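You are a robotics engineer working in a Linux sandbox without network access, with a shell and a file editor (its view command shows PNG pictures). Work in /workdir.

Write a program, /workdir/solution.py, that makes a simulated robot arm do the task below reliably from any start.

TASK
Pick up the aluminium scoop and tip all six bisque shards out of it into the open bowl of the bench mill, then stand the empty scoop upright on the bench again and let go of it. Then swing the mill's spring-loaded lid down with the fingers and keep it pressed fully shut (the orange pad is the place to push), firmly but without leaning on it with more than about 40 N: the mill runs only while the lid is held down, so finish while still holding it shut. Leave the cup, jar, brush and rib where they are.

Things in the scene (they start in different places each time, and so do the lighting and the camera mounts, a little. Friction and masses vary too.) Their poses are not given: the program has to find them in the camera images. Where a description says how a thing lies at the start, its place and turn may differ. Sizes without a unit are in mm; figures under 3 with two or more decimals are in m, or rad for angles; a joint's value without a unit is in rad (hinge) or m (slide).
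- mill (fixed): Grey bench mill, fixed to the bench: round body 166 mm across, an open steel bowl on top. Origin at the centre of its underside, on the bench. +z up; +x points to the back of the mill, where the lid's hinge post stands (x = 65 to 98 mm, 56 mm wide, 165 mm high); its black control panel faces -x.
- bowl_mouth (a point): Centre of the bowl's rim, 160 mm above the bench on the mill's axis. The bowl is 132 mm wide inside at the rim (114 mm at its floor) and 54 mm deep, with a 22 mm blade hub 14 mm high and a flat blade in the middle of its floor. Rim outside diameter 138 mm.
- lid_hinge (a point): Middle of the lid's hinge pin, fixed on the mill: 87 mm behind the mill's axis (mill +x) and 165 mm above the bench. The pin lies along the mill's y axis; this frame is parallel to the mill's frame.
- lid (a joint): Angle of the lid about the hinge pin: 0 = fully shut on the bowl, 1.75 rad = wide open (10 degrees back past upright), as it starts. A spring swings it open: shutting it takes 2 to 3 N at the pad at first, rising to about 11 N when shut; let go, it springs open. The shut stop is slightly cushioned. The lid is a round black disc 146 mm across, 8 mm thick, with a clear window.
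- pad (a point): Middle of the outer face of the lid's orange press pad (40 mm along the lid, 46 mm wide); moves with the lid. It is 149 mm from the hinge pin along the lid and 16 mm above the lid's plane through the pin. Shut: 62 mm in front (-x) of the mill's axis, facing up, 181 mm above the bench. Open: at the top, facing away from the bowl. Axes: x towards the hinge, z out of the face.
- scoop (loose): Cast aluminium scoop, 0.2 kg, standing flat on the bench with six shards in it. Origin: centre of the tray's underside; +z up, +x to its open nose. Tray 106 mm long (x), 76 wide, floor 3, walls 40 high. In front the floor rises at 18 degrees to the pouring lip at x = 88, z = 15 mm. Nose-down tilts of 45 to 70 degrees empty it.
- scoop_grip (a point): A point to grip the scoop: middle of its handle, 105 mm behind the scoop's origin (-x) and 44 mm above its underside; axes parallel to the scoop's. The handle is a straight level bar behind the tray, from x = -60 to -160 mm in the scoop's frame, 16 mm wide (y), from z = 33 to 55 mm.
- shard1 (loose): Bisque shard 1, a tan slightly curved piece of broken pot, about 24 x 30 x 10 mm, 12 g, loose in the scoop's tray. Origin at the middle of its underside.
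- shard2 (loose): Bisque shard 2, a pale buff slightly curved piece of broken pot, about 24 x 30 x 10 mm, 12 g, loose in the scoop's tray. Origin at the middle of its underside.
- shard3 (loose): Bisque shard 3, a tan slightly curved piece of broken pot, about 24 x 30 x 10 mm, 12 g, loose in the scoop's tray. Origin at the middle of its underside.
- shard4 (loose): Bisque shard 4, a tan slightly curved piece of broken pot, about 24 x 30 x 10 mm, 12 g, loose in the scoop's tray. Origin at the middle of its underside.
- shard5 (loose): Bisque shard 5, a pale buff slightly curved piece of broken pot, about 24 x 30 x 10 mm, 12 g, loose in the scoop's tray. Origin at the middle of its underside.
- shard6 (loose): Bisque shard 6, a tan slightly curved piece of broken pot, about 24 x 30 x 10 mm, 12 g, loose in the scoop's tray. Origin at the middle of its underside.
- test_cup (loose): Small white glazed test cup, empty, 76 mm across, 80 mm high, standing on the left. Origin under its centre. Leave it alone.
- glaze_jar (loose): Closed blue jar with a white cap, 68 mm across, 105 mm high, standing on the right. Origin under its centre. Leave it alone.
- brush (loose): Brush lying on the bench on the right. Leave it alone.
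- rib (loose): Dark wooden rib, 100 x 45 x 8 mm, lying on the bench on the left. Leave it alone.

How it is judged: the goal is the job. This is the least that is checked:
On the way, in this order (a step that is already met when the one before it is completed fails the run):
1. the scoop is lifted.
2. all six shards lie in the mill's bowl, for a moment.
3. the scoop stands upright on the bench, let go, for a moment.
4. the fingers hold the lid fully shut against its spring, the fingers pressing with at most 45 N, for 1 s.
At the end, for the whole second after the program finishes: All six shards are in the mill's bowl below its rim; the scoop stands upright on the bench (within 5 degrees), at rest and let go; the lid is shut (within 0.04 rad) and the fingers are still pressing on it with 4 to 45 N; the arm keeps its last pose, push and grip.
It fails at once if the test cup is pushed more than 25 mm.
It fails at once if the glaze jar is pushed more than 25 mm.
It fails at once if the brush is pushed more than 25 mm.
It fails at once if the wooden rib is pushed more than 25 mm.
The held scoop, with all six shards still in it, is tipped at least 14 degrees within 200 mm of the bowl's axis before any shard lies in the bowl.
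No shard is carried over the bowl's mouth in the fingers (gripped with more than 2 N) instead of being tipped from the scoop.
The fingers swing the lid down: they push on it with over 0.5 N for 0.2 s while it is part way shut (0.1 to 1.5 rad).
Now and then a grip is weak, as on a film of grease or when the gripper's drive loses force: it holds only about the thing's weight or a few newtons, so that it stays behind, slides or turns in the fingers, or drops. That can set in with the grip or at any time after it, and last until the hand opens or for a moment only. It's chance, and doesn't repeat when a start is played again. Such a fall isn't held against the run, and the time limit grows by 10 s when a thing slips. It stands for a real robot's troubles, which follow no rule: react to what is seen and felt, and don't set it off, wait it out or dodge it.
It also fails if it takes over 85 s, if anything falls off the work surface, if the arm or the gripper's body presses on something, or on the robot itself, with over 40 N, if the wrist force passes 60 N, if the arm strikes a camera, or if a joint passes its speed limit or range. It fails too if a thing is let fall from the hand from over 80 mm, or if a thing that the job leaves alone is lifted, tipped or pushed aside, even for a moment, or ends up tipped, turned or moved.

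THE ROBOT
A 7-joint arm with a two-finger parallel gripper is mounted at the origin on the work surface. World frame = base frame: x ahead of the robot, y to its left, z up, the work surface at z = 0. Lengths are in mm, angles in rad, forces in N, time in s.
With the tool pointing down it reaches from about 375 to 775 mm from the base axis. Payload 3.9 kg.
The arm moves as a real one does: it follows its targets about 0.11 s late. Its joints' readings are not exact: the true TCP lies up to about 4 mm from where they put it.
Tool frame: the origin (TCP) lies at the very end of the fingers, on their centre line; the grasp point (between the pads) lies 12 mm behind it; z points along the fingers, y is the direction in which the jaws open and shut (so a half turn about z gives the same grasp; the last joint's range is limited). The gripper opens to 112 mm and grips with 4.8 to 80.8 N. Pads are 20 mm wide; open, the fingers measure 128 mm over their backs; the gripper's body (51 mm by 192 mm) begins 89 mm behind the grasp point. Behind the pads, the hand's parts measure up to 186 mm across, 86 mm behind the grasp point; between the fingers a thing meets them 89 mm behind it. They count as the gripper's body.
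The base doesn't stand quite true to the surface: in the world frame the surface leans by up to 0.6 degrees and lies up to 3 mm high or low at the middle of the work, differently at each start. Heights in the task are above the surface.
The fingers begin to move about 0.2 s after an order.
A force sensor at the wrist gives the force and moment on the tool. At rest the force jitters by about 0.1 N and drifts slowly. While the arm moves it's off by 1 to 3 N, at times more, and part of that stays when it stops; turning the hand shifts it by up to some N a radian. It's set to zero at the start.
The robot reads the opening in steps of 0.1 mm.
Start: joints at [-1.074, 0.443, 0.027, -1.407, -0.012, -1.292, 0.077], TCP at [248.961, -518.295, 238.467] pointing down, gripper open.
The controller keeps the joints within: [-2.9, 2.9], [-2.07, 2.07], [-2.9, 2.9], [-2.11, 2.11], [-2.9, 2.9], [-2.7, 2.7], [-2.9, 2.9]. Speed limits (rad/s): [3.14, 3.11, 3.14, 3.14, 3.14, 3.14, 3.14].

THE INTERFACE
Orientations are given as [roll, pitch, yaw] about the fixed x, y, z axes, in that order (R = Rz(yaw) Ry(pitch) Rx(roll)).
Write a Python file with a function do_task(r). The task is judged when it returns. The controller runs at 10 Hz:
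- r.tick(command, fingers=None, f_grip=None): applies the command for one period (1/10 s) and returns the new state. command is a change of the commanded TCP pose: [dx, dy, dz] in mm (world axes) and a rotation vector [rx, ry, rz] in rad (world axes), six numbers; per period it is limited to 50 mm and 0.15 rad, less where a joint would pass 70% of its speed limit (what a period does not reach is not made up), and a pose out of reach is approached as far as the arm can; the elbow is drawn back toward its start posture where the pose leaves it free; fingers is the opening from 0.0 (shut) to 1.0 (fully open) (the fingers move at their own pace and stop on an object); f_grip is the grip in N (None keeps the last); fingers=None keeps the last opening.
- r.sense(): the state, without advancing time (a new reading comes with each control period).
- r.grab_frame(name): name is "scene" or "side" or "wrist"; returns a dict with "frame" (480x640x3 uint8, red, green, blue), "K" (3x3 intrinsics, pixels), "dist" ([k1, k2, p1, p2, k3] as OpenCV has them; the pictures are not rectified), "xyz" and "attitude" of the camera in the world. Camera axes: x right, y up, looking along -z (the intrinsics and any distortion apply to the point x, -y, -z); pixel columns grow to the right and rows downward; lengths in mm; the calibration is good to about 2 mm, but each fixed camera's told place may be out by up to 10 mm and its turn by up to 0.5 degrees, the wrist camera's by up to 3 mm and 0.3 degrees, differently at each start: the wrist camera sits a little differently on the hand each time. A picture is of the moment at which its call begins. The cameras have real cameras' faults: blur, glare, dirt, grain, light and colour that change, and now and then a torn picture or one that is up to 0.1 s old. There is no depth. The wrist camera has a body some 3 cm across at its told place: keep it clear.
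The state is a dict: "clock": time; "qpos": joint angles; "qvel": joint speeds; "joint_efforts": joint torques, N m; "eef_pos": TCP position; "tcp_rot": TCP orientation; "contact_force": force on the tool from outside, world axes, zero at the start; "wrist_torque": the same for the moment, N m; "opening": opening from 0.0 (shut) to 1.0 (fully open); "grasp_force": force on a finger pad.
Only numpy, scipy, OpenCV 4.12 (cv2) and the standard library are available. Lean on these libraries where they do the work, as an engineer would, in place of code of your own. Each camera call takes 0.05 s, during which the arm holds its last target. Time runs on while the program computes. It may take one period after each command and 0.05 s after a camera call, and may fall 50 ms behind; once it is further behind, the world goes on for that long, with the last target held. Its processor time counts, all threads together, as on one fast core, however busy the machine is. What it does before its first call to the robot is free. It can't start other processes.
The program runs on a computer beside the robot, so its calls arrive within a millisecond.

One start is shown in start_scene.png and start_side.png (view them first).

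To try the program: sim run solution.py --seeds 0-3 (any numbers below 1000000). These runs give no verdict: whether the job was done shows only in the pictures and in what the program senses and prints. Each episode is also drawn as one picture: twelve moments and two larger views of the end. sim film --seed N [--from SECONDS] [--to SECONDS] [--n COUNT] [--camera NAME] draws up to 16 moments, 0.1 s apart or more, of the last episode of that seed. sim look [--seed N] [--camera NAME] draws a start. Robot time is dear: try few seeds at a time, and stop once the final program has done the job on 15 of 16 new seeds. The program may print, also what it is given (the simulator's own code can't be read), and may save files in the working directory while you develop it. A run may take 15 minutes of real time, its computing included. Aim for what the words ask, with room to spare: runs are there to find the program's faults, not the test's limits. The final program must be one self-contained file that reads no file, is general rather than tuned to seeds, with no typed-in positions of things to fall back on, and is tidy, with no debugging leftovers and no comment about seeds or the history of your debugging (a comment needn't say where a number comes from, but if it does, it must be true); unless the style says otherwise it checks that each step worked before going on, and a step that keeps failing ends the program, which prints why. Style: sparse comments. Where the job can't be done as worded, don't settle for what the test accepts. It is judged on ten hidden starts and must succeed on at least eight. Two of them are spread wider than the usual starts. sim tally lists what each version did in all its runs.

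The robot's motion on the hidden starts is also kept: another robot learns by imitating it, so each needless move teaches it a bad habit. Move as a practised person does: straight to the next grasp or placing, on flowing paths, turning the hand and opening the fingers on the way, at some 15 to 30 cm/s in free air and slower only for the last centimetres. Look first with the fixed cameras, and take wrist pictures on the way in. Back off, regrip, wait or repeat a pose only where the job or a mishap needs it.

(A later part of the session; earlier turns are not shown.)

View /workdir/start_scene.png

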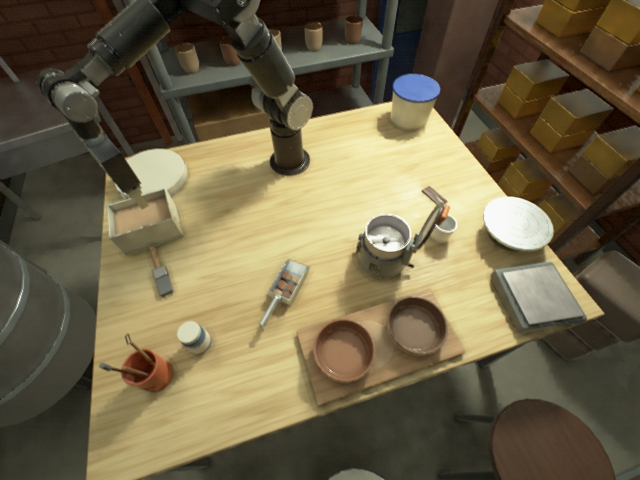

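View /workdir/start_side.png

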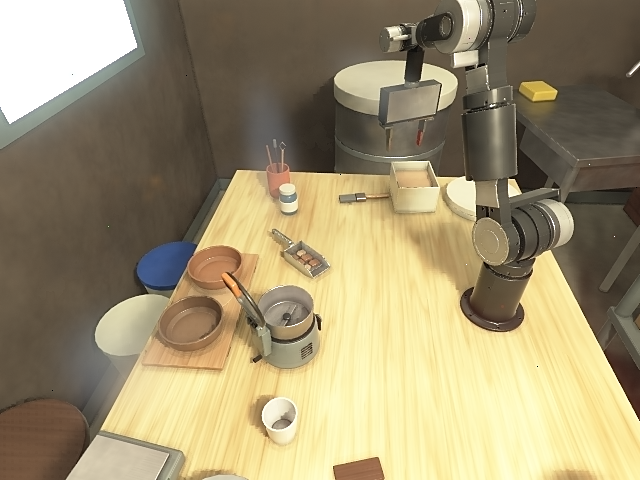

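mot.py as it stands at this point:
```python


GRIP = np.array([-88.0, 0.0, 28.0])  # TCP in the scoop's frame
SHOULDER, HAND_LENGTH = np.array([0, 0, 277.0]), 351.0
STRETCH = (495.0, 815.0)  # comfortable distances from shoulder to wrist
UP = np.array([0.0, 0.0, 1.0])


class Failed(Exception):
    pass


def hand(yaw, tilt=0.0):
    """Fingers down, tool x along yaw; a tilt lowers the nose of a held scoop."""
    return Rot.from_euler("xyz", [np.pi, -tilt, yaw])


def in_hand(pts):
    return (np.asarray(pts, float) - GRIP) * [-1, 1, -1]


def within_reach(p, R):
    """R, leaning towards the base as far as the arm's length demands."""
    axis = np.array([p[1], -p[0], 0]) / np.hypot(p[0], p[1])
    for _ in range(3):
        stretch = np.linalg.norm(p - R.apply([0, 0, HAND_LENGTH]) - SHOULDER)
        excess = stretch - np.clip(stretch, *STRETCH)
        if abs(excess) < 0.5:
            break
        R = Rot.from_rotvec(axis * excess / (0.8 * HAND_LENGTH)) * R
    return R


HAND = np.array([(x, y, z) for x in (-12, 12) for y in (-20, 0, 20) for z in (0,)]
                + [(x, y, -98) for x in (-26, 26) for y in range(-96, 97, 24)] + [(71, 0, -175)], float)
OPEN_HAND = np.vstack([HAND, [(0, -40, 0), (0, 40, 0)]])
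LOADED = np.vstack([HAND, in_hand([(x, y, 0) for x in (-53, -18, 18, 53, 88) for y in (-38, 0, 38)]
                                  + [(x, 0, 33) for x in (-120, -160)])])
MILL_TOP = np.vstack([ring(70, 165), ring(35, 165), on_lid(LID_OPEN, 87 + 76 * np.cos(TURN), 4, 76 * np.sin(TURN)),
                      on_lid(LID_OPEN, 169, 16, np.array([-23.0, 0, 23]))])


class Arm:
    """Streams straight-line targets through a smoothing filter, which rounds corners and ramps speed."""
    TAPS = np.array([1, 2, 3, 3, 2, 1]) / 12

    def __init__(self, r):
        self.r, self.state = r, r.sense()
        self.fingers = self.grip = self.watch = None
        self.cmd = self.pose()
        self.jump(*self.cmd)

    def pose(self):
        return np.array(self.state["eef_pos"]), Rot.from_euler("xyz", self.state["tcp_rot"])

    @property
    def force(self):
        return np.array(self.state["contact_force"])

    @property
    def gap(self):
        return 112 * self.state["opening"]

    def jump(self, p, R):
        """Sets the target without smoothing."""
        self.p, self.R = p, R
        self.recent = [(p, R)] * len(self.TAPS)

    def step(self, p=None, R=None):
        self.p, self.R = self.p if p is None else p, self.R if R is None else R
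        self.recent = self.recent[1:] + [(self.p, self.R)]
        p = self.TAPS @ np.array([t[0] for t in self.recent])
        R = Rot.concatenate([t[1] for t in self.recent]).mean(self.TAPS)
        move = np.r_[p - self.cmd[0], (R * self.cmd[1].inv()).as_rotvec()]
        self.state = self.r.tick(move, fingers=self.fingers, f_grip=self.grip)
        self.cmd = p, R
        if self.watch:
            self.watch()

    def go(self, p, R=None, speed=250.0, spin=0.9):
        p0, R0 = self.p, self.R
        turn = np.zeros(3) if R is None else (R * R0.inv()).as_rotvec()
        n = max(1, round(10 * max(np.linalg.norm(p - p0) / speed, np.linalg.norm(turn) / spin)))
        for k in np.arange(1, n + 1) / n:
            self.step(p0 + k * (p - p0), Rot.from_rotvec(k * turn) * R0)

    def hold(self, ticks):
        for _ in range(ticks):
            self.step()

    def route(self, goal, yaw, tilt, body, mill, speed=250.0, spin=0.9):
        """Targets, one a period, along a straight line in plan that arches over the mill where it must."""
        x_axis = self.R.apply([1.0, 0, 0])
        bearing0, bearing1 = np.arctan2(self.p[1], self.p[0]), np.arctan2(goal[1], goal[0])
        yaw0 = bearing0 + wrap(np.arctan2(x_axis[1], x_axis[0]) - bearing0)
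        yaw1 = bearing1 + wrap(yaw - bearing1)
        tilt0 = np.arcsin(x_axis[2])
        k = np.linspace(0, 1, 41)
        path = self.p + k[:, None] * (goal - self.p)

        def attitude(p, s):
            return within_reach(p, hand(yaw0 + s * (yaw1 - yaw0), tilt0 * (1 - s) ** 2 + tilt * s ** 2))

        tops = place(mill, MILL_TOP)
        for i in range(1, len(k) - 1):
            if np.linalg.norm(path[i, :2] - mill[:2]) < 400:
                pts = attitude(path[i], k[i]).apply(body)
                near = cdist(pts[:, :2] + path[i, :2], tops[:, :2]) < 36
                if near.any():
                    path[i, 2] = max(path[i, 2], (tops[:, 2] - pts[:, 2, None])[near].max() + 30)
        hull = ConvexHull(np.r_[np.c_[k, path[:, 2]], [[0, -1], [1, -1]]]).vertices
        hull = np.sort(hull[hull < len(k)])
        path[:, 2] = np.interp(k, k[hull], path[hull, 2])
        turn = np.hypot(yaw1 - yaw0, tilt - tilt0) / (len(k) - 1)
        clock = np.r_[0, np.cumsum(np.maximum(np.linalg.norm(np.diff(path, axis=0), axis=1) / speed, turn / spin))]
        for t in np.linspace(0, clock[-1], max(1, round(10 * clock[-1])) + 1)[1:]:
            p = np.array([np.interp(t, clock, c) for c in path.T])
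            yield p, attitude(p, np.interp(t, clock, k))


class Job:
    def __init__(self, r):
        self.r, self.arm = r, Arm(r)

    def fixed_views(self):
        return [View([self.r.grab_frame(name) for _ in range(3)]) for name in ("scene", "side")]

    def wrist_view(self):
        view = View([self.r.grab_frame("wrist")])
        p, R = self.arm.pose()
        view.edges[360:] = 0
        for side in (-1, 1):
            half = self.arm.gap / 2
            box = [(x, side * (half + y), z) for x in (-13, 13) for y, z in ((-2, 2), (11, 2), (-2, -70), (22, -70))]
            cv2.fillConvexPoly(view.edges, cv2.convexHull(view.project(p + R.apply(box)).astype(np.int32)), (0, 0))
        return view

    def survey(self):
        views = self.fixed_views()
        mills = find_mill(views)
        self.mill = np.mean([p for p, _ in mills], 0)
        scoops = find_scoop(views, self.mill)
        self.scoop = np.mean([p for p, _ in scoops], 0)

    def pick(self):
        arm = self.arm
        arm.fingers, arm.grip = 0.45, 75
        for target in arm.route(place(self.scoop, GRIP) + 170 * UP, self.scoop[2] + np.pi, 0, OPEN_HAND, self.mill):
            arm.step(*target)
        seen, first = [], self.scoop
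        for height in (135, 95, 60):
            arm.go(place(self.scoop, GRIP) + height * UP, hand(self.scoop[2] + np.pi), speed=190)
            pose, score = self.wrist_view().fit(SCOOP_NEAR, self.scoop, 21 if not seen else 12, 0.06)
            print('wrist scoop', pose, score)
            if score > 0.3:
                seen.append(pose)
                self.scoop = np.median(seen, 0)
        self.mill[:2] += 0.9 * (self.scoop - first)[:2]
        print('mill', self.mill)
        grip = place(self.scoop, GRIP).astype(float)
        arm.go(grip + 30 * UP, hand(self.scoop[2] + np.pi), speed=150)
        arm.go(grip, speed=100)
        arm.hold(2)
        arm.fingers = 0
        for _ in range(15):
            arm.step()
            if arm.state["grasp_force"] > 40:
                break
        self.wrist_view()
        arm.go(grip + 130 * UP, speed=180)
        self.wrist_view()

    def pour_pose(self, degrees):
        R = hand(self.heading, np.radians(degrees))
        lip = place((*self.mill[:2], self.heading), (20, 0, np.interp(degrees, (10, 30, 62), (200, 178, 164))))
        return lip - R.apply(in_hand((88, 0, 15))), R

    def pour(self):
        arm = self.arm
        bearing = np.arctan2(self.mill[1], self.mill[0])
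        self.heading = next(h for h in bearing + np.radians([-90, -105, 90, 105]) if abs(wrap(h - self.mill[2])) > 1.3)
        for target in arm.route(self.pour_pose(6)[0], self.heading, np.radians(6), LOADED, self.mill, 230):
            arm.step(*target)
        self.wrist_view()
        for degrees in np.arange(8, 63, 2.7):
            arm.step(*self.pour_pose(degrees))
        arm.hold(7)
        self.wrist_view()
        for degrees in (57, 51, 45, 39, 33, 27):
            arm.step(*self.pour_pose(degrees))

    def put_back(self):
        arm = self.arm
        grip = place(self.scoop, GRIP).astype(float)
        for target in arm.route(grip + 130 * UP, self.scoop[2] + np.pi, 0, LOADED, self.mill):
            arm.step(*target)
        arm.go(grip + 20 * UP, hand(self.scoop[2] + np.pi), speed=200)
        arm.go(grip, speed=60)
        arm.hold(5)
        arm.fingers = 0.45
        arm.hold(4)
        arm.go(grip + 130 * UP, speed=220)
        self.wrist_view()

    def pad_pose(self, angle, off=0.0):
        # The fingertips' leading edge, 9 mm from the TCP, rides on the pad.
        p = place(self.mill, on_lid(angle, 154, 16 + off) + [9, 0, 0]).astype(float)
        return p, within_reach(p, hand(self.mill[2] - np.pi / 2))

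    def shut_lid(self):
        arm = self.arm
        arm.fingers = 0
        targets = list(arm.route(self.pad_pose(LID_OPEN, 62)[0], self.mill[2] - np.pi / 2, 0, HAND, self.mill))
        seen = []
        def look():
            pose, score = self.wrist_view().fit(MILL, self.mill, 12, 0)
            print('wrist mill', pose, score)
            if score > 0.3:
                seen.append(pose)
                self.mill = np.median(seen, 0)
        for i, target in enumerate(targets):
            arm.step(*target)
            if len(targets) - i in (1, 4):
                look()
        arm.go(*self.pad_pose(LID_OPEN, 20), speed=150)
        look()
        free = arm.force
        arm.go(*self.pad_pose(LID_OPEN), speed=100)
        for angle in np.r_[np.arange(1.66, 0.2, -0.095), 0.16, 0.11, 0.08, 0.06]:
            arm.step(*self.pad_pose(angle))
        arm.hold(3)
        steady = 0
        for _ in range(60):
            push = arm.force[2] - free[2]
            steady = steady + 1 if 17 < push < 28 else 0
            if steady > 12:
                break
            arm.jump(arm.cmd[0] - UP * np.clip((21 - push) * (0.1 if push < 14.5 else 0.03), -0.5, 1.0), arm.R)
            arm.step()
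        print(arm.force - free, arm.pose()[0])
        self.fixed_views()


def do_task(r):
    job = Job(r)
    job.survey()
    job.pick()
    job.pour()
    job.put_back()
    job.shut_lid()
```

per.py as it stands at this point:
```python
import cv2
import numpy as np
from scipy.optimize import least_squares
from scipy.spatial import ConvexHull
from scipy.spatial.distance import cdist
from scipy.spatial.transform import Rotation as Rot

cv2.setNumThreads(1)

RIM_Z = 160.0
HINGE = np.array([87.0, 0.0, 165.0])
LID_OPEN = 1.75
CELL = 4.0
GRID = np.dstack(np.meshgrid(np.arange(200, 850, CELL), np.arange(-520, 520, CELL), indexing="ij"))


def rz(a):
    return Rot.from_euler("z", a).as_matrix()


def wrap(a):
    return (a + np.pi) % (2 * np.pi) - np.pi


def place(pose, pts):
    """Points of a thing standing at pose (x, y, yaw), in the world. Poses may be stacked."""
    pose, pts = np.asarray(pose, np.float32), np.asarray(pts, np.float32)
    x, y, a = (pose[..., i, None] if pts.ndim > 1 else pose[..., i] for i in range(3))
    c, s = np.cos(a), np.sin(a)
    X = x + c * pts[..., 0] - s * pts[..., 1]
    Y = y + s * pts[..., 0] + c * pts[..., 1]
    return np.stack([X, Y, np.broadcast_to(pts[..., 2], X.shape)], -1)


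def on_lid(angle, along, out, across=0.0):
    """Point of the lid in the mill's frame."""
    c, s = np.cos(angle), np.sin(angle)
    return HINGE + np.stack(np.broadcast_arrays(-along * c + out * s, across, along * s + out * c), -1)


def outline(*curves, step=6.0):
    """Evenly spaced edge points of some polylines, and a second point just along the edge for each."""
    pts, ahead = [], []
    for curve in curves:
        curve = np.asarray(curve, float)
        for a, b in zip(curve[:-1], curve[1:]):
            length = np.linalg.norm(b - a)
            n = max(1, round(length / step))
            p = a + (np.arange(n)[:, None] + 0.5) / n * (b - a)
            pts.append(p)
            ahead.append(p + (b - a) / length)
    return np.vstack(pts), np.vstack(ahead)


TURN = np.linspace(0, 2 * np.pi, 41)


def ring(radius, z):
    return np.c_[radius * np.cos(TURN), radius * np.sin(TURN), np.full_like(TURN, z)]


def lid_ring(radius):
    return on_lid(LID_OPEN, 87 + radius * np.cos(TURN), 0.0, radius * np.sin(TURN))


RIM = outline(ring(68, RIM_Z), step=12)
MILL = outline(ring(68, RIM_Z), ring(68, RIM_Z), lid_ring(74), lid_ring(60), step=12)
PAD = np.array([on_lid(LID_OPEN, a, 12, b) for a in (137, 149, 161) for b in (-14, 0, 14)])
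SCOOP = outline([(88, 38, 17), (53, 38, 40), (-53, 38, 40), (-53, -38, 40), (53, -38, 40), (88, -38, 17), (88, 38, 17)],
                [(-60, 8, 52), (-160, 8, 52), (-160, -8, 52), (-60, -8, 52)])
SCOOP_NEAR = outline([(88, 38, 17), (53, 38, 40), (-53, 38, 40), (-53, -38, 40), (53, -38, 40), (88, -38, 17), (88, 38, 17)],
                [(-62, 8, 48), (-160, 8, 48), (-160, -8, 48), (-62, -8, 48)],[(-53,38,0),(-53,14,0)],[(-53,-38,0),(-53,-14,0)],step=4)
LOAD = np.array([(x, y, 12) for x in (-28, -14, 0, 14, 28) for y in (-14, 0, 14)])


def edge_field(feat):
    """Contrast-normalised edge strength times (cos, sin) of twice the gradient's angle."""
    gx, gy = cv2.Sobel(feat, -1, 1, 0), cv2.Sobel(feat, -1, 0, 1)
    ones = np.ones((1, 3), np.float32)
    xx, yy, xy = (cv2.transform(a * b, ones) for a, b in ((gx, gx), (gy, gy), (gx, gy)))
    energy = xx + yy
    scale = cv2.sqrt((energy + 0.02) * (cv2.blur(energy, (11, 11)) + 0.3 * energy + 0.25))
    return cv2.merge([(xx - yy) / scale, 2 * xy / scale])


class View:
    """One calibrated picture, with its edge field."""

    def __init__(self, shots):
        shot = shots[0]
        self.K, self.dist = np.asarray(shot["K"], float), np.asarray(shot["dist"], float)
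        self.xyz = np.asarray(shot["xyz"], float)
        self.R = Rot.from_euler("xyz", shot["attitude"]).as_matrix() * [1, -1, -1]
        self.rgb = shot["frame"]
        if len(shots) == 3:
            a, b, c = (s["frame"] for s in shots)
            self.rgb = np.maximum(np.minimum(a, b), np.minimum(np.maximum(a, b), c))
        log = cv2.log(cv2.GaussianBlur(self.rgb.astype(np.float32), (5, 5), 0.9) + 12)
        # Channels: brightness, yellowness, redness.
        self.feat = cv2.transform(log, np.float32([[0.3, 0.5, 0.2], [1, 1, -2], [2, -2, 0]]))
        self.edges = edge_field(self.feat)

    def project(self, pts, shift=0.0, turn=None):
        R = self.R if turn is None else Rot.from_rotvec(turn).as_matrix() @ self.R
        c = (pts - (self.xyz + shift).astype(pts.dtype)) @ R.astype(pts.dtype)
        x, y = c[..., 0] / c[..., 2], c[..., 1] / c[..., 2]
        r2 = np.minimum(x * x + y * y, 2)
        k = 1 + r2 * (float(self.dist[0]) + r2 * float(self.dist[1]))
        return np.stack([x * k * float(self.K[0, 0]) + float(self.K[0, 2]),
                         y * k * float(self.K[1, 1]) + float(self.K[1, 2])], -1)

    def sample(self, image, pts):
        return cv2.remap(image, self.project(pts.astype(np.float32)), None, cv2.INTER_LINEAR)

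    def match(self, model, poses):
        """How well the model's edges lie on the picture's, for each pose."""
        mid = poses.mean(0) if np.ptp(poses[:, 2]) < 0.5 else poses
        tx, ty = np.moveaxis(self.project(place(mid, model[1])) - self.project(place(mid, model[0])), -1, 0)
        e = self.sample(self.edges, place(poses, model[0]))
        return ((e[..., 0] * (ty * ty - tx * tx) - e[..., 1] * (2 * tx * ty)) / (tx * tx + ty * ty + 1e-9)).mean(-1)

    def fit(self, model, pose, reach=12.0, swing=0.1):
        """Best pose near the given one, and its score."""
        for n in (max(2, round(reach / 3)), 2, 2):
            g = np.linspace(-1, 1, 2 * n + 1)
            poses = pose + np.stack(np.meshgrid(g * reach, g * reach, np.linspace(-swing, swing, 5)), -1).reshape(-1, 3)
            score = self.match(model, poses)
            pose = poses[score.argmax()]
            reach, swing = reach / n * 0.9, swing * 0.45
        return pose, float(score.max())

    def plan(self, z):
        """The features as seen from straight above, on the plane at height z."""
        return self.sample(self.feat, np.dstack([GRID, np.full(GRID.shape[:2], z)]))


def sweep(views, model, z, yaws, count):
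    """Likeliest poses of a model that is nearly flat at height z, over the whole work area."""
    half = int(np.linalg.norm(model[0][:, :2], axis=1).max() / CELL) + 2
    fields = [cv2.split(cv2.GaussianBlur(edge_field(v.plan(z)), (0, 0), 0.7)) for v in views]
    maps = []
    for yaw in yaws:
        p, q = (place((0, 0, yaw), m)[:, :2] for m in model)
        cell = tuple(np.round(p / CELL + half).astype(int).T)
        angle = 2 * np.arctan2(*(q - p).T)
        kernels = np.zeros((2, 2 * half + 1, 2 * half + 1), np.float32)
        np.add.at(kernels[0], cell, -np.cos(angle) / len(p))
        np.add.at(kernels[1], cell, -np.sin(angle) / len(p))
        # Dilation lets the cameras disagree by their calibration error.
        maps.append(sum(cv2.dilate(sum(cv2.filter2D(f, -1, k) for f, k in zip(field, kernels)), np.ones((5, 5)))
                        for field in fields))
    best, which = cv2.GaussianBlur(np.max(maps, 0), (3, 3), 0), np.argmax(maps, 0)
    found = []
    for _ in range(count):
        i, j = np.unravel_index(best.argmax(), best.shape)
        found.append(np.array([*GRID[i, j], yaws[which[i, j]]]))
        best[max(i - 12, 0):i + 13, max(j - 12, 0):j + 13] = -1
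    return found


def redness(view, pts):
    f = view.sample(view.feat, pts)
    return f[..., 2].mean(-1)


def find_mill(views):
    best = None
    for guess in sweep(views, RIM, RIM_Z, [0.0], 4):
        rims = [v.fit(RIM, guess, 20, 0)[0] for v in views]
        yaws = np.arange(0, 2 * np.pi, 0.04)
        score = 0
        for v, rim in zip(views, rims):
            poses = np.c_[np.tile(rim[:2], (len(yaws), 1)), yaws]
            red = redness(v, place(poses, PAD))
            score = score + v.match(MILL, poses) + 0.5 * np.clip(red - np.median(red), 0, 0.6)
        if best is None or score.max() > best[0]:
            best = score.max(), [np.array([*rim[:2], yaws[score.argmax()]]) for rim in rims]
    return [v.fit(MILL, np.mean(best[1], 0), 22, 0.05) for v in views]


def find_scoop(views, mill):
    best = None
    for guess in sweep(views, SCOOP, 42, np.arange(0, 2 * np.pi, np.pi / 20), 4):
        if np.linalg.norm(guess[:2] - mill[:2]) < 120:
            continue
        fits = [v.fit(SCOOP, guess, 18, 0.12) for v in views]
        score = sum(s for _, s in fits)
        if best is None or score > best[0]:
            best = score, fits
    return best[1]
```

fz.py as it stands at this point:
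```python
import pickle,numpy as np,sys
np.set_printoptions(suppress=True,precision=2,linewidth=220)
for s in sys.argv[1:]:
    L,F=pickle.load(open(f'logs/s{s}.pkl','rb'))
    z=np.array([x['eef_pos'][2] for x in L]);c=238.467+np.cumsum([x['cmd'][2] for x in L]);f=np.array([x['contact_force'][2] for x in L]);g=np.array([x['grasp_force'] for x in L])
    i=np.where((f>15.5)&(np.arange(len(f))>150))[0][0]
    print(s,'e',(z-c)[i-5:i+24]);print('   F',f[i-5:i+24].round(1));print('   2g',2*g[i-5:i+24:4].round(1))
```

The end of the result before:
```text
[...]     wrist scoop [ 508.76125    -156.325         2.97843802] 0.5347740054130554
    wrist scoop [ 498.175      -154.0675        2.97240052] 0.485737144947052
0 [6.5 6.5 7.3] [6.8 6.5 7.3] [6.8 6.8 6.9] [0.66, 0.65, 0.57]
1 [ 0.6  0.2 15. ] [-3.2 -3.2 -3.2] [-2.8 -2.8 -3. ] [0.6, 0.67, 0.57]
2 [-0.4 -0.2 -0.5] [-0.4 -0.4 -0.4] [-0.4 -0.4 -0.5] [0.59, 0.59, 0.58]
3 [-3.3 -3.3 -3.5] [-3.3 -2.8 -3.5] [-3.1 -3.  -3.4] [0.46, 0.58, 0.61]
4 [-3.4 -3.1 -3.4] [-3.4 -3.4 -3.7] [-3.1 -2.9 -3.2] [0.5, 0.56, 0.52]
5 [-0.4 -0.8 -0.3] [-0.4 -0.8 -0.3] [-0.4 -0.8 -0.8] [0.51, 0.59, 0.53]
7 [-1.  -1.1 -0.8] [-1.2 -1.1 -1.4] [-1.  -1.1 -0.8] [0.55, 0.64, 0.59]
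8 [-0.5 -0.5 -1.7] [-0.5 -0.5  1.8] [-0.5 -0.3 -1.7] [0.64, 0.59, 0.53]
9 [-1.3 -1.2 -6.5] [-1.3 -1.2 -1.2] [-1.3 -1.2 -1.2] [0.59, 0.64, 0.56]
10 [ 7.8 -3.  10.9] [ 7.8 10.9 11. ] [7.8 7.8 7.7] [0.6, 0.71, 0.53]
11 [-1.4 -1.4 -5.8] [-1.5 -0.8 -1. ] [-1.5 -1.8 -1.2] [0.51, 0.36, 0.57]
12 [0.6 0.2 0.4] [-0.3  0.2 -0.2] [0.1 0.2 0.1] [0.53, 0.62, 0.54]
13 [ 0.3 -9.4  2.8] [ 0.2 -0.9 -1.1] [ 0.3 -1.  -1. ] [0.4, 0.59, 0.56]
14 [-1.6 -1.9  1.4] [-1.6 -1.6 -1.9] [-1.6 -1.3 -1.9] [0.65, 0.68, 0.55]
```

```bash
cd /workdir; cat > solution.py <<'E'
"""Tip the scoop's shards into the mill, stand the scoop back on the bench, and hold the mill's lid shut."""
import cv2
import numpy as np
from scipy.spatial import ConvexHull
from scipy.spatial.distance import cdist
from scipy.spatial.transform import Rotation as Rot

cv2.setNumThreads(1)

UP = np.array([0.0, 0.0, 1.0])
SHOULDER, HAND_LENGTH = 277 * UP, 351.0
STRETCH = (495.0, 815.0)  # comfortable distances from shoulder to wrist
HAND_MOMENT = 1.45  # N m on the wrist from the hand's own weight when it is held level

RIM_Z, PAD_Z, LID_OPEN = 160.0, 181.0, 1.75
HINGE = np.array([87.0, 0.0, 165.0])

GRIP = np.array([-88.0, 0.0, 28.0])  # TCP in the scoop's frame
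PIVOT = GRIP + 12 * UP
LIP = np.array([88.0, 0.0, 15.0])
AJAR, FIRM, EASY, PRESS = 0.45, 75.0, 12.0, 21.0

CELL = 4.0
GRID = np.dstack(np.meshgrid(np.arange(200, 850, CELL), np.arange(-520, 520, CELL), indexing="ij"))
TURN = np.linspace(0, 2 * np.pi, 41)


class Failed(Exception):
    """The job cannot go on."""


class Mishap(Exception):
    """A step went wrong and may be tried again."""


# Geometry

def wrap(angle):
    return (angle + np.pi) % (2 * np.pi) - np.pi


def place(pose, pts):
    """World points of a thing standing at pose (x, y, yaw). Poses may be stacked."""
    pose, pts = np.asarray(pose, np.float32), np.asarray(pts, np.float32)
    x, y, yaw = (pose[..., i, None] if pts.ndim > 1 else pose[..., i] for i in range(3))
    c, s = np.cos(yaw), np.sin(yaw)
    x, y = x + c * pts[..., 0] - s * pts[..., 1], y + s * pts[..., 0] + c * pts[..., 1]
    return np.stack([x, y, np.broadcast_to(pts[..., 2], x.shape)], -1)


def lattice(*axes):
    return np.stack(np.meshgrid(*axes, indexing="ij"), -1).reshape(-1, len(axes)).astype(float)


def on_lid(angle, along, out, across=0.0):
    """Points of the lid in the mill's frame."""
    c, s = np.cos(angle), np.sin(angle)
    return HINGE + np.stack(np.broadcast_arrays(out * s - along * c, across, along * s + out * c), -1)


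def in_hand(pts, droop=0.0):
    """Points of the held scoop in the tool frame; droop is its nose-down turn between the fingers."""
    return (Rot.from_euler("y", droop).apply(pts - PIVOT) + PIVOT - GRIP) * [-1, 1, -1]


def hand(yaw, tilt=0.0):
    """Fingers down, tool x along yaw; a tilt lowers the nose of a held scoop."""
    return Rot.from_euler("xyz", [np.pi, -tilt, yaw])


def within_reach(p, R):
    """R, leant towards or away from the base as far as the arm's reach demands."""
    axis = np.array([p[1], -p[0], 0]) / np.hypot(p[0], p[1])
    for _ in range(3):
        stretch = np.linalg.norm(p - R.apply(HAND_LENGTH * UP) - SHOULDER)
        R = Rot.from_rotvec(axis * (stretch - np.clip(stretch, *STRETCH)) / (0.8 * HAND_LENGTH)) * R
    return R


def ring(radius, z):
    return np.c_[radius * np.cos(TURN), radius * np.sin(TURN), np.full_like(TURN, z)]


def lid_ring(radius):
    return on_lid(LID_OPEN, 87 + radius * np.cos(TURN), 0.0, radius * np.sin(TURN))


def outline(*curves, step):
    """Evenly spaced points on polylines, and for each a second point a little further along."""
    pts, ahead = [], []
    for curve in curves:
        curve = np.asarray(curve, float)
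        for a, b in zip(curve[:-1], curve[1:]):
            length = np.linalg.norm(b - a)
            n = max(1, round(length / step))
            pts.append(a + (np.arange(n)[:, None] + 0.5) / n * (b - a))
            ahead.append(pts[-1] + (b - a) / length)
    return np.vstack(pts), np.vstack(ahead)


# Edge models; a curve that is repeated counts for more.
WALLS = [(88, 38, 17), (53, 38, 40), (-53, 38, 40), (-53, -38, 40), (53, -38, 40), (88, -38, 17), (88, 38, 17)]
BUTT = [(-158, -6, 47), (-160, -3, 47), (-160, 3, 47), (-158, 6, 47)]
RIM = outline(ring(68, RIM_Z), step=12)
MILL = outline(ring(68, RIM_Z), ring(68, RIM_Z), lid_ring(74), lid_ring(60), step=12)
SCOOP = outline(WALLS, [(-60, 8, 52), (-160, 8, 52), (-160, -8, 52), (-60, -8, 52)], step=6)
SCOOP_NEAR = outline(WALLS, [(-50, -35, 40), (-50, 35, 40)], *[BUTT] * 5,
                     *([(-62, y, 48), (-156, y, 48)] for y in (-8, 8)),
                     *([(-53, 14 * s, 0), (-53, 38 * s, 0)] for s in (-1, 1)), step=4)
HANDLE = outline(*([(-112, y, 47), (-154, y, 47)] for y in (-8, 8)), *[BUTT] * 3, step=2.5)
DROOPS = np.radians(np.arange(0, 86, 2))
HANDLE_TURNED = [np.array([in_hand(pts, d) for d in DROOPS]) for pts in HANDLE]
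PAD = np.array([on_lid(LID_OPEN, along, 12, across) for along, across in lattice((137, 149, 161), (-14, 0, 14))])

# Points for keeping clear of the mill.
MILL_TOP = np.vstack([ring(70, 165), ring(35, 165), lid_ring(77), on_lid(LID_OPEN, 169, 16, np.array([-23, 0, 23]))])
HAND = np.vstack([lattice((-12, 12), (-20, 0, 20), [0]), lattice((-26, 26), range(-96, 97, 24), [-98]), [(71, 0, -175)]])
OPEN_HAND = np.vstack([HAND, lattice([0], (-40, 40), [0])])
SOLE = np.vstack([lattice((-53, -18, 18, 53), (-38, 0, 38), [0]), lattice([88], (-38, 0, 38), [12]),
                  lattice((-120, -160), [0], [33])])


# Vision

def edge_field(feat):
    """Contrast-normalised edge strength times (cos, sin) of twice the gradient's angle."""
    gx, gy = cv2.Sobel(feat, -1, 1, 0), cv2.Sobel(feat, -1, 0, 1)
    xx, yy, xy = (cv2.transform(a * b, np.ones((1, 3))) for a, b in ((gx, gx), (gy, gy), (gx, gy)))
    energy = xx + yy
    scale = cv2.sqrt((energy + 0.02) * (cv2.blur(energy, (11, 11)) + 0.3 * energy + 0.25))
    return cv2.merge([(xx - yy) / scale, 2 * xy / scale])


class View:
    """A calibrated picture, or the median of three."""

    def __init__(self, shots):
        shot = shots[0]
        self.K, self.dist, self.xyz = (np.asarray(shot[key], np.float32) for key in ("K", "dist", "xyz"))
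        self.R = np.float32(Rot.from_euler("xyz", shot["attitude"]).as_matrix() * [1, -1, -1])
        rgb = shot["frame"]
        if len(shots) == 3:
            a, b, c = (s["frame"] for s in shots)
            rgb = np.maximum(np.minimum(a, b), np.minimum(np.maximum(a, b), c))
        log = cv2.log(cv2.GaussianBlur(rgb.astype(np.float32), (5, 5), 0.9) + 12)
        # Channels: brightness, yellowness, redness.
        self.feat = cv2.transform(log, np.float32([[0.3, 0.5, 0.2], [1, 1, -2], [2, -2, 0]]))
        self.edges = edge_field(self.feat)
        self.clear = np.ones(rgb.shape[:2], np.uint8)

    def project(self, pts):
        c = (np.asarray(pts, np.float32) - self.xyz) @ self.R
        x, y = c[..., 0] / c[..., 2], c[..., 1] / c[..., 2]
        r2 = np.minimum(x * x + y * y, 2)
        k = 1 + r2 * (self.dist[0] + r2 * self.dist[1])
        return np.stack([x * k * self.K[0, 0] + self.K[0, 2], y * k * self.K[1, 1] + self.K[1, 2]], -1)

    def sample(self, image, pts):
        return cv2.remap(image, self.project(pts), None, cv2.INTER_LINEAR)

    def hide(self, pts):
        hull = cv2.convexHull(self.project(pts).astype(np.int32))
        cv2.fillConvexPoly(self.edges, hull, (0, 0))
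        cv2.fillConvexPoly(self.clear, hull, 0)

    def agreement(self, pts, ahead):
        """How well each row of edge points lies on the picture's edges."""
        uv = self.project(pts)
        tx, ty = np.moveaxis(self.project(ahead) - uv, -1, 0)
        e = cv2.remap(self.edges, uv, None, cv2.INTER_LINEAR)
        return ((e[..., 0] * (ty * ty - tx * tx) - e[..., 1] * 2 * tx * ty) / (tx * tx + ty * ty + 1e-9)).mean(-1)

    def match(self, model, poses):
        return self.agreement(place(poses, model[0]), place(poses, model[1]))

    def fit(self, model, pose, reach, swing):
        """Best pose near the given one, and its score."""
        for n in (max(2, round(reach / 3)), 2, 2):
            shifts = np.linspace(-reach, reach, 2 * n + 1)
            poses = pose + lattice(shifts, shifts, np.unique(np.linspace(-swing, swing, 5)))
            score = self.match(model, poses)
            pose = poses[score.argmax()]
            reach, swing = 0.9 * reach / n, 0.45 * swing
        return pose, float(score.max())

    def plan(self, z):
        """The features as seen from straight above, on the plane at height z."""
        return self.sample(self.feat, np.dstack([GRID, np.full(GRID.shape[:2], z)]))


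def sweep(views, model, z, yaws):
    """The likeliest poses, over the whole work area, of a model that is nearly flat at height z."""
    half = int(np.linalg.norm(model[0][:, :2], axis=1).max() / CELL) + 2
    fields = [cv2.split(cv2.GaussianBlur(edge_field(v.plan(z)), (0, 0), 0.7)) for v in views]
    maps = []
    for yaw in yaws:
        p, q = (place((0, 0, yaw), pts)[:, :2] for pts in model)
        cell = tuple(np.round(p / CELL + half).astype(int).T)
        angle = 2 * np.arctan2(*(q - p).T)
        kernels = np.zeros((2, 2 * half + 1, 2 * half + 1), np.float32)
        np.add.at(kernels[0], cell, -np.cos(angle) / len(p))
        np.add.at(kernels[1], cell, -np.sin(angle) / len(p))
        # Dilation lets the cameras disagree by their calibration error.
        maps.append(sum(cv2.dilate(sum(cv2.filter2D(f, -1, k) for f, k in zip(field, kernels)), np.ones((5, 5)))
                        for field in fields))
    best, which = cv2.GaussianBlur(np.max(maps, 0), (3, 3), 0), np.argmax(maps, 0)
    for _ in range(4):
        i, j = np.unravel_index(best.argmax(), best.shape)
        yield np.array([*GRID[i, j], yaws[which[i, j]]])
        best[max(i - 12, 0):i + 13, max(j - 12, 0):j + 13] = -1


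def find_mill(views):
    """Pose and score in each view: the rim gives the place, the lid and its orange pad the turn."""
    yaws, options = np.arange(0, 2 * np.pi, 0.04), []
    for guess in sweep(views, RIM, RIM_Z, [0.0]):
        rims, score = [v.fit(RIM, guess, 20, 0)[0][:2] for v in views], 0
        for view, rim in zip(views, rims):
            poses = lattice(rim[:1], rim[1:], yaws)
            red = view.sample(view.feat, place(poses, PAD))[..., 2].mean(-1)
            score = score + view.match(MILL, poses) + 0.5 * np.clip(red - np.median(red), 0, 0.6)
        options.append((score.max(), *np.mean(rims, 0), yaws[score.argmax()]))
    return [v.fit(MILL, np.array(max(options)[1:]), 22, 0.05) for v in views]


def find_scoop(views):
    options = ([v.fit(SCOOP, guess, 18, 0.12) for v in views]
               for guess in sweep(views, SCOOP, 42, np.arange(0, 2 * np.pi, np.pi / 20)))
    return max(options, key=lambda fits: sum(score for _, score in fits))


def consensus(fits):
    """Mean pose of the fits that can be trusted, or None."""
    if max(score for _, score in fits) > 0.52:
        return np.mean([pose for pose, score in fits if score > 0.4], 0)


def covered_floor(view, scoop):
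    """Area in mm2 of the tray's floor that has the warm colour of clay rather than that of metal."""
    def warmth(pts):
        pts = place(scoop, pts)[None]
        return (view.sample(view.feat, pts) @ [0, 0.5, 0.25])[view.sample(view.clear, pts) > 0]

    floor = warmth(lattice(np.arange(-36, 80, 2), np.arange(-27, 28, 2), [8]))
    bench = warmth(lattice(np.arange(-150, -60, 5), (-60, -45, -30, 30, 45, 60), [0]))
    if len(floor) < 100 or len(bench) < 10:
        return 0.0
    metal = np.percentile(floor, 3)
    return 4.0 * np.sum(floor > metal + max(0.7 * (np.median(bench) - metal), 0.15))


# Motion

class Arm:
    """Streams targets through a smoothing filter, which rounds corners and ramps the speed."""
    TAPS = np.array([1, 2, 3, 3, 2, 1]) / 12

    def __init__(self, r):
        self.r, self.state = r, r.sense()
        self.fingers = self.grip = None
        self.sent = self.pose()
        self.jump(*self.sent)

    def pose(self):
        return np.array(self.state["eef_pos"]), Rot.from_euler("xyz", self.state["tcp_rot"])

    @property
    def force(self):
        return np.array(self.state["contact_force"])

    @property
    def moment(self):
        """Moment about the jaw axis, less that of the hand's weight."""
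        torque, up = self.pose()[1].inv().apply([self.state["wrist_torque"], UP])
        return torque[1] + HAND_MOMENT * up[0]

    @property
    def gap(self):
        return 112 * self.state["opening"]

    def jump(self, p, R):
        """Sets the target without smoothing."""
        self.p, self.R = p, R
        self.recent = [(p, R)] * len(self.TAPS)

    def step(self, p=None, R=None):
        self.p, self.R = self.p if p is None else p, self.R if R is None else R
        self.recent = self.recent[1:] + [(self.p, self.R)]
        p = self.TAPS @ np.array([t[0] for t in self.recent])
        R = Rot.concatenate([t[1] for t in self.recent]).mean(self.TAPS)
        move = np.r_[p - self.sent[0], (R * self.sent[1].inv()).as_rotvec()]
        self.state = self.r.tick(move, fingers=self.fingers, f_grip=self.grip)
        self.sent = p, R

    def follow(self, targets, watch=None):
        for target in targets:
            self.step(*target)
            if watch:
                watch()

    def hold(self, periods, watch=None):
        self.follow([()] * periods, watch)

    def halt(self):
        self.jump(*self.sent)
        self.hold(2)

    def go(self, p, R=None, speed=250.0, watch=None):
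        p0, R0 = self.p, self.R
        turn = np.zeros(3) if R is None else (R * R0.inv()).as_rotvec()
        n = max(1, round(10 * max(np.linalg.norm(p - p0) / speed, np.linalg.norm(turn) / 0.9)))
        self.follow([(p0 + k * (p - p0), Rot.from_rotvec(k * turn) * R0) for k in np.arange(1, n + 1) / n], watch)

    def route(self, goal, yaw, body, mill, tilt=0.0, floor=0.0):
        """Targets, one a period, along a line that is straight in plan and arches over the mill where it must."""
        x_axis = self.R.apply([1.0, 0, 0])
        bearing0, bearing1 = np.arctan2(self.p[1], self.p[0]), np.arctan2(goal[1], goal[0])
        yaw0 = bearing0 + wrap(np.arctan2(x_axis[1], x_axis[0]) - bearing0)
        yaw1 = bearing1 + wrap(yaw - bearing1)
        tilt0 = np.arcsin(x_axis[2])

        def attitude(p, s):
            return within_reach(p, hand(yaw0 + s * (yaw1 - yaw0), tilt0 * (1 - s) ** 2 + tilt * s ** 2))

        k = np.linspace(0, 1, 41)
        path = self.p + k[:, None] * (goal - self.p)
        tops = place(mill, MILL_TOP)
        for p, s in zip(path[1:-1], k[1:-1]):
            pts = attitude(p, s).apply(body)
            near = cdist(pts[:, :2] + p[:2], tops[:, :2]) < 36
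            p[2] = np.max((tops[:, 2] - pts[:, 2, None])[near] + 30, initial=max(p[2], floor))
        hull = ConvexHull(np.r_[np.c_[k, path[:, 2]], [[0, -1], [1, -1]]]).vertices
        hull = np.sort(hull[hull < len(k)])
        path[:, 2] = np.interp(k, k[hull], path[hull, 2])
        turning = np.hypot(yaw1 - yaw0, tilt - tilt0) / (len(k) - 1) / 0.9
        clock = np.r_[0, np.cumsum(np.maximum(np.linalg.norm(np.diff(path, axis=0), axis=1) / 250, turning + 1e-6))]
        for t in np.linspace(0, clock[-1], max(1, round(10 * clock[-1])) + 1)[1:]:
            p = np.array([np.interp(t, clock, c) for c in path.T])
            yield p, attitude(p, np.interp(t, clock, k))


# The job

class Job:
    def __init__(self, r):
        self.r, self.arm = r, Arm(r)
        self.mill = self.scoop = self.first_fits = self.seat = None
        self.droop, self.moments = 0.0, []

    def run(self):
        self.survey()
        for _ in range(4):
            if self.deliver():
                break
        else:
            raise Failed("the scoop could not be emptied into the mill")
        for _ in range(3):
            try:
                return self.shut_lid()
            except Mishap as why:
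                print("Mishap:", why)
                self.arm.halt()
                self.arm.go(self.arm.p + 60 * UP, speed=120)
        raise Failed("the lid could not be held shut")

    def deliver(self):
        """One go at emptying the scoop and standing it back; True if that worked."""
        tipped = False
        try:
            self.pick()
            self.carry()
            self.tip()
            tipped = True
        except Mishap as why:
            print("Mishap:", why)
            self.arm.halt()
        self.put_back()
        return self.inspect() and tipped

    # Looking

    def fixed_views(self):
        return [View([self.r.grab_frame(name) for _ in range(3)]) for name in ("scene", "side")]

    def wrist_view(self):
        view = View([self.r.grab_frame("wrist")])
        p, R = self.arm.pose()
        view.hide(p + R.apply(lattice((-30, 28), (-96, 96), (-101, -90))))
        finger = np.array([(x, y + self.arm.gap / 2, z) for x in (-13, 13)
                           for y, z in ((-2, 2), (11, 2), (-2, -70), (22, -70))])
        for side in (-1, 1):
            view.hide(p + R.apply(finger * [1, side, 1]))
        return view

    def survey(self):
        for _ in range(3):
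            views = self.fixed_views()
            self.first_fits = find_mill(views), find_scoop(views)
            self.mill, self.scoop = map(consensus, self.first_fits)
            if self.mill is not None and self.scoop is not None:
                return
        raise Failed("the fixed cameras do not show both the mill and the scoop")

    def anchor_mill(self):
        """Takes each fixed camera's error on the scoop, now known from close up, off its fix of the mill."""
        self.mill[:2] = np.mean([(mill + 0.9 * (self.scoop - scoop) * (scoop_score > 0.4))[:2]
                                 for (mill, score), (scoop, scoop_score) in zip(*self.first_fits) if score > 0.4], 0)
        self.first_fits = None

    def handle_scores(self, model):
        view = View([self.r.grab_frame("wrist")])
        p, R = self.arm.pose()
        return view.agreement(*(p + pts @ R.as_matrix().T for pts in model))

    def has_turned(self):
        """Updates the droop if two wrist pictures clearly show the handle at another angle."""
        for _ in range(2):
            scores = self.handle_scores([pts + self.seat for pts in HANDLE_TURNED])
            droop = DROOPS[scores.argmax()]
            if abs(droop - self.droop) < 0.13 or np.interp(self.droop, DROOPS, scores) > 0.7 * scores.max():
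                return False
        self.droop = droop
        return True

    # Feeling

    def check_held(self):
        if self.arm.gap < 8:
            raise Mishap("the scoop has left the fingers")

    def check_level(self):
        """Looks at the handle whenever the load's moment or the grip sags."""
        self.check_held()
        self.moments.append(self.arm.moment)
        sag = len(self.moments) > 5 and np.median(self.moments[-9:-3]) - max(self.moments[-2:]) > 0.08
        if (sag or self.arm.state["grasp_force"] < FIRM / 2) and self.has_turned():
            raise Mishap("the scoop has turned in the fingers")

    def guard(self, limit):
        rest = self.arm.force

        def watch():
            if np.linalg.norm(self.arm.force - rest) > limit:
                raise Mishap("the hand has met something")
        return watch

    # The scoop

    def home(self, height=0.0):
        return place(self.scoop, GRIP) + height * UP, hand(self.scoop[2] + np.pi)

    def pick(self):
        arm = self.arm
        arm.fingers, arm.grip, self.droop, self.seat = AJAR, FIRM, 0.0, None
        arm.follow(arm.route(self.home(170)[0], self.scoop[2] + np.pi, OPEN_HAND, self.mill))
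        seen = []
        for height in (135, 95, 60):
            arm.go(*self.home(height), speed=190)
            pose, score = self.wrist_view().fit(SCOOP_NEAR, self.scoop, 12 if seen else 21, 0.06)
            if score > 0.33:
                seen.append(pose)
                self.scoop = np.median(seen, 0)
        if seen and self.first_fits:
            self.anchor_mill()
        watch = self.guard(12)
        arm.go(*self.home(30), speed=150, watch=watch)
        arm.go(*self.home(), speed=100, watch=watch)
        arm.hold(2, watch)

        arm.fingers, unloaded = 0.0, []
        while len(unloaded) < 12 and arm.state["grasp_force"] < FIRM / 2:
            unloaded.append(arm.moment)
            arm.step()
        if arm.state["grasp_force"] < FIRM / 2 or not 13 < arm.gap < 20:
            raise Mishap("no firm grip on the handle")
        seats = lattice(np.arange(-12, 12.1, 0.5), np.arange(-5, 5.1, 0.5), (-5, 0, 5))[:, None]
        self.seat = seats[self.handle_scores([in_hand(pts) + seats for pts in HANDLE]).argmax()]

        self.moments = []

        def check_weight():
            self.check_held()
            if arm.pose()[0][2] > GRIP[2] + 4:
                self.moments.append(arm.moment)
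                if len(self.moments) > 1 and max(self.moments[-2:]) < np.median(unloaded) + 0.08:
                    raise Mishap("the scoop does not come up with the hand")
        arm.go(*self.home(30), speed=100, watch=check_weight)
        arm.go(*self.home(130), speed=200, watch=check_weight)

    def pour_pose(self, degrees):
        """Hand pose that tilts the scoop so far, its lip just short of the bowl's centre."""
        # Pouring across the line to the base keeps the wrist at an even reach.
        headings = np.arctan2(self.mill[1], self.mill[0]) + np.radians([-90, -105, 90, 105])
        heading = next(h for h in headings if abs(wrap(h - self.mill[2])) > 1.3)
        tilt = np.radians(degrees) - self.droop
        lip = place((*self.mill[:2], heading), (20, 0, np.interp(degrees, (10, 30, 62), (200, 178, 164))))
        return lip - hand(heading, tilt).apply(in_hand(LIP, self.droop)), heading, tilt

    def carry(self):
        """Brings the scoop to the bowl, making up for a small turn in the fingers."""
        arm = self.arm
        for _ in range(3):
            try:
                goal, heading, tilt = self.pour_pose(6)
                body = np.vstack([HAND, in_hand(SOLE, self.droop)])
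                floor = GRIP[2] + 130 - in_hand(LIP)[2] + in_hand(LIP, self.droop)[2]
                targets = list(arm.route(goal, heading, body, self.mill, tilt, floor))
                for part in (targets[:1], targets[1:]):
                    arm.follow(part, self.check_level)
                    if self.has_turned():
                        raise Mishap("the scoop has turned in the fingers")
                return
            except Mishap as why:
                arm.halt()
                self.check_held()
                self.moments = []
                if self.has_turned() or self.droop > 0.5:
                    raise
                print("Mishap:", why)
        raise Mishap("the scoop keeps turning in the fingers")

    def tip(self):
        poses = map(self.pour_pose, np.r_[np.arange(8, 62, 2.7), [62] * 7, np.arange(57, 26, -6)])
        self.arm.follow(((p, hand(yaw, tilt)) for p, yaw, tilt in poses), self.check_held)
        self.moments = []
        self.has_turned()

    def resting_pose(self, droop):
        """Hand pose, fingers down, at which the scoop touches its place on the bench with this droop."""
        p, R = self.home()
        shift = in_hand(LIP)[0] - in_hand(LIP, droop)[0], 0, in_hand(LIP)[2] - in_hand(SOLE, droop)[:, 2].max() + LIP[2]
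        return p + R.apply(shift), R

    def bring_home(self):
        """Brings the scoop to just above its place; one that may be swinging is laid down nose first."""
        arm = self.arm
        droops = np.arange(1.35, 0.1, -0.075) if self.droop else [0.0]
        body = np.vstack([HAND, in_hand(SOLE)] + [in_hand(SOLE, d) for d in droops[::4]])
        p, R = self.resting_pose(droops[0])
        watch = self.check_held if self.droop else self.check_level
        arm.follow(arm.route(p + 130 * UP, self.scoop[2] + np.pi, body, self.mill, floor=p[2] + 130), watch)
        if not self.droop and self.has_turned():
            raise Mishap("the scoop has turned in the fingers")
        arm.go(p + 20 * UP, R, speed=200, watch=self.check_held)
        if self.droop:
            arm.grip = EASY
            arm.go(p, speed=100)
            arm.follow(map(self.resting_pose, droops), self.check_held)

    def put_back(self):
        arm = self.arm
        near = np.linalg.norm((arm.p - self.home()[0])[:2]) < 40 and arm.p[2] < GRIP[2] + 125
        for _ in range(0 if near else 2):
            try:
                self.check_held()
                self.bring_home()
                break
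            except Mishap as why:
                print("Mishap:", why)
                arm.halt()
        held = arm.fingers == 0 and arm.gap > 8
        if held:
            arm.grip = EASY if near else arm.grip
            try:
                watch = self.guard(14)
                arm.go(*self.home(), speed=60, watch=watch)
                arm.hold(4, watch)
            except Mishap:
                arm.grip = EASY
                arm.halt()
                arm.go(*self.home(), speed=30)
                arm.hold(4)
        arm.fingers = AJAR
        arm.hold(4)
        if held or near:
            arm.go(*self.home(170), speed=220)
        else:
            self.scoop = consensus(find_scoop(self.fixed_views()))
            if self.scoop is None:
                raise Failed("the scoop fell and is not standing upright on the bench")
            arm.follow(arm.route(self.home(170)[0], self.scoop[2] + np.pi, OPEN_HAND, self.mill))

    def inspect(self):
        """Sees that the scoop stands on the bench; True if it is empty."""
        for _ in range(4):
            view = self.wrist_view()
            pose, score = view.fit(SCOOP_NEAR, self.scoop, 15, 0.08)
            if score > 0.33:
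                self.scoop = pose
                return covered_floor(view, pose) < 300
            self.arm.hold(2)
        self.scoop = consensus(find_scoop(self.fixed_views()))
        if self.scoop is None:
            raise Failed("the scoop is not standing upright on the bench")
        self.arm.follow(self.arm.route(self.home(170)[0], self.scoop[2] + np.pi, OPEN_HAND, self.mill))
        return covered_floor(self.wrist_view(), self.scoop) < 300

    # The lid

    def pad_pose(self, angle, off=0.0):
        # The leading edge of the shut fingertips, 9 mm from the TCP, rides on the pad.
        p = place(self.mill, on_lid(angle, 154, 16 + off) + [9, 0, 0]).astype(float)
        return p, within_reach(p, hand(self.mill[2] - np.pi / 2))

    def shut_lid(self):
        arm = self.arm
        arm.fingers, arm.grip = 0.0, FIRM
        arm.follow(arm.route(self.pad_pose(LID_OPEN, 62)[0], self.mill[2] - np.pi / 2, HAND, self.mill))
        seen = [self.mill]
        for off in (45, 20):
            pose, score = self.wrist_view().fit(MILL, self.mill, 12, 0)
            seen += [pose] * (score > 0.3)
            arm.go(*self.pad_pose(LID_OPEN, off), speed=150)
        self.mill = np.median(seen, 0)
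        free, watch = arm.force, self.guard(32)
        arm.go(*self.pad_pose(LID_OPEN), speed=100, watch=watch)
        arm.follow(map(self.pad_pose, np.r_[np.arange(1.66, 0.2, -0.095), 0.16, 0.11, 0.07, 0.05]), watch)
        arm.hold(3, watch)
        self.press(free)

    def press(self, free):
        """Creeps down onto the lid's stop, then trims the push until it is steady."""
        arm = self.arm
        pushes = [arm.force[2] - free[2]]
        for _ in range(80):
            rise = max(pushes[-1] - pushes[-2], 0) if len(pushes) > 1 else 0
            arm.jump(arm.sent[0] + UP * np.clip(0.08 * (pushes[-1] - PRESS) + 0.05 * rise, -1, 2), arm.sent[1])
            arm.step()
            pushes.append(arm.force[2] - free[2])
            height = arm.pose()[0][2] - PAD_Z
            if height < -15 or np.linalg.norm(arm.force - free) < 3:
                raise Mishap("the fingers are not on the lid")
            if len(pushes) > 12 and all(abs(push - PRESS) < 5 for push in pushes[-12:]):
                if height > 11:
                    raise Mishap("the lid stops short of shut")
                if abs(np.mean(pushes[-4:]) - PRESS) < 1.5:
                    return
        if not 15 < pushes[-1] < 32:
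            raise Mishap("the push on the lid does not settle")


def do_task(r):
    try:
        Job(r).run()
        print("Done: the scoop is empty and back on the bench, and the lid is held shut.")
    except Failed as why:
        print("Stopped:", why)
E
cat > t4.py <<'E'
import pickle,time
from solution import *
np.set_printoptions(suppress=True,precision=2,linewidth=200)
def job(f):
    class A: pass
    j=Job.__new__(Job);j.r=A();j.r.grab_frame=lambda n:f;j.arm=Arm.__new__(Arm);j.arm.state=f['state'];return j
if __name__=='__main__':
  for s in list(range(15)):
    L,F=pickle.load(open(f'logs/s{s}.pkl','rb'));W=[f for f in F if f['name']=='wrist']
    g=[x for x in L if x['grasp_force']>40][0];yaw=g['tcp_rot'][2]+np.pi;p0=np.r_[g['eef_pos'][:2]+88*np.array([np.cos(yaw),np.sin(yaw)]),yaw]
    out=[]
    for f in W[:2]+([W[7]] if s>6 else W[3:5] if s==1 else W[4:6] if s==6 else []):
        t=time.time();v=job(f).wrist_view();p,k=v.fit(SCOOP_NEAR,p0,21,.06);out.append((round(k,2),int(covered_floor(v,p))))
    dt=time.time()-t;t=time.time();V=[View(F[:3]),View(F[3:6])];m,c=find_mill(V),find_scoop(V)
    print(s,out,round(dt,3),consensus(m),consensus(c),round(time.time()-t,2))
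  v=job(W[0]).wrist_view();cv2.imwrite('m.png',(W[0]['frame'][...,::-1]*(.5+.5*v.clear[...,None])).astype(np.uint8))
  j=Job.__new__(Job);j.scoop=np.array([500,0,np.pi])
  for d in (0,.15,.4,.8,1.35):print(j.resting_pose(d)[0])
E
python3 t4.py
```

View /workdir/m.png

```text
0 [(0.59, 2228), (0.56, 1912)] 0.026 [448.86 298.11   0.79] [ 548.67 -211.      2.9 ] 0.54
1 [(0.53, 1724), (0.55, 904), (0.62, 0), (0.82, 0)] 0.026 [ 544.58 -138.27    1.46] [604.45 199.02   2.28] 0.56
2 [(0.53, 1376), (0.53, 1336)] 0.021 [510.29 300.17   0.85] [ 518.   -174.15    2.33] 0.55
3 [(0.4, 404), (0.51, 752)] 0.027 [ 581.75 -294.33    1.18] [512.87 281.85   2.32] 0.56
4 [(0.46, 716), (0.52, 1260)] 0.025 [512.9  298.57   0.77] [ 474.68 -136.43    2.25] 0.55
5 [(0.47, 1392), (0.53, 1484)] 0.024 [ 528.44 -243.76    0.93] [571.2  137.8    2.21] 0.58
6 [(0.49, 1596), (0.48, 1016), (0.18, 0), (0.42, 0)] 0.022 [493.85 101.85   1.04] [ 581.93 -194.43    2.66] 0.55
7 [(0.51, 880), (0.56, 1248), (0.33, 0)] 0.026 [ 548.79 -215.95    0.88] [509.85 188.26   2.8 ] 0.58
8 [(0.58, 1008), (0.53, 932), (0.22, 228)] 0.022 [539.6  276.95   1.33] [ 499.87 -278.28    2.68] 0.51
9 [(0.54, 1736), (0.54, 1652), (0.32, 0)] 0.025 [ 587.1  -262.39    1.32] [559.57 234.11   2.96] 0.52
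10 [(0.54, 1956), (0.59, 1368), (0.28, 0)] 0.022 [556.01 200.29   0.85] [ 503.8  -147.32    3.02] 0.51
11 [(0.44, 792), (0.32, 816), (0.33, 0)] 0.022 [593.53  85.08   0.75] [ 431.2  -273.95    2.15] 0.53
12 [(0.47, 1152), (0.52, 924), (0.33, 0)] 0.021 [ 468.88 -128.39    0.84] [555.13 272.2    2.29] 0.5
13 [(0.34, 484), (0.52, 1344), (0.35, 0)] 0.023 [ 517.96 -240.81    0.92] [423.98 331.26   2.71] 0.53
14 [(0.58, 1848), (0.58, 1504), (0.25, 244)] 0.02 [ 449.48 -302.86    1.39] [469.5  262.09   3.12] 0.56
[588.   0.  28.]
[582.29   0.    48.62]
[564.37   0.    82.33]
[516.69   0.   133.76]
[426.15   0.   165.86]
```

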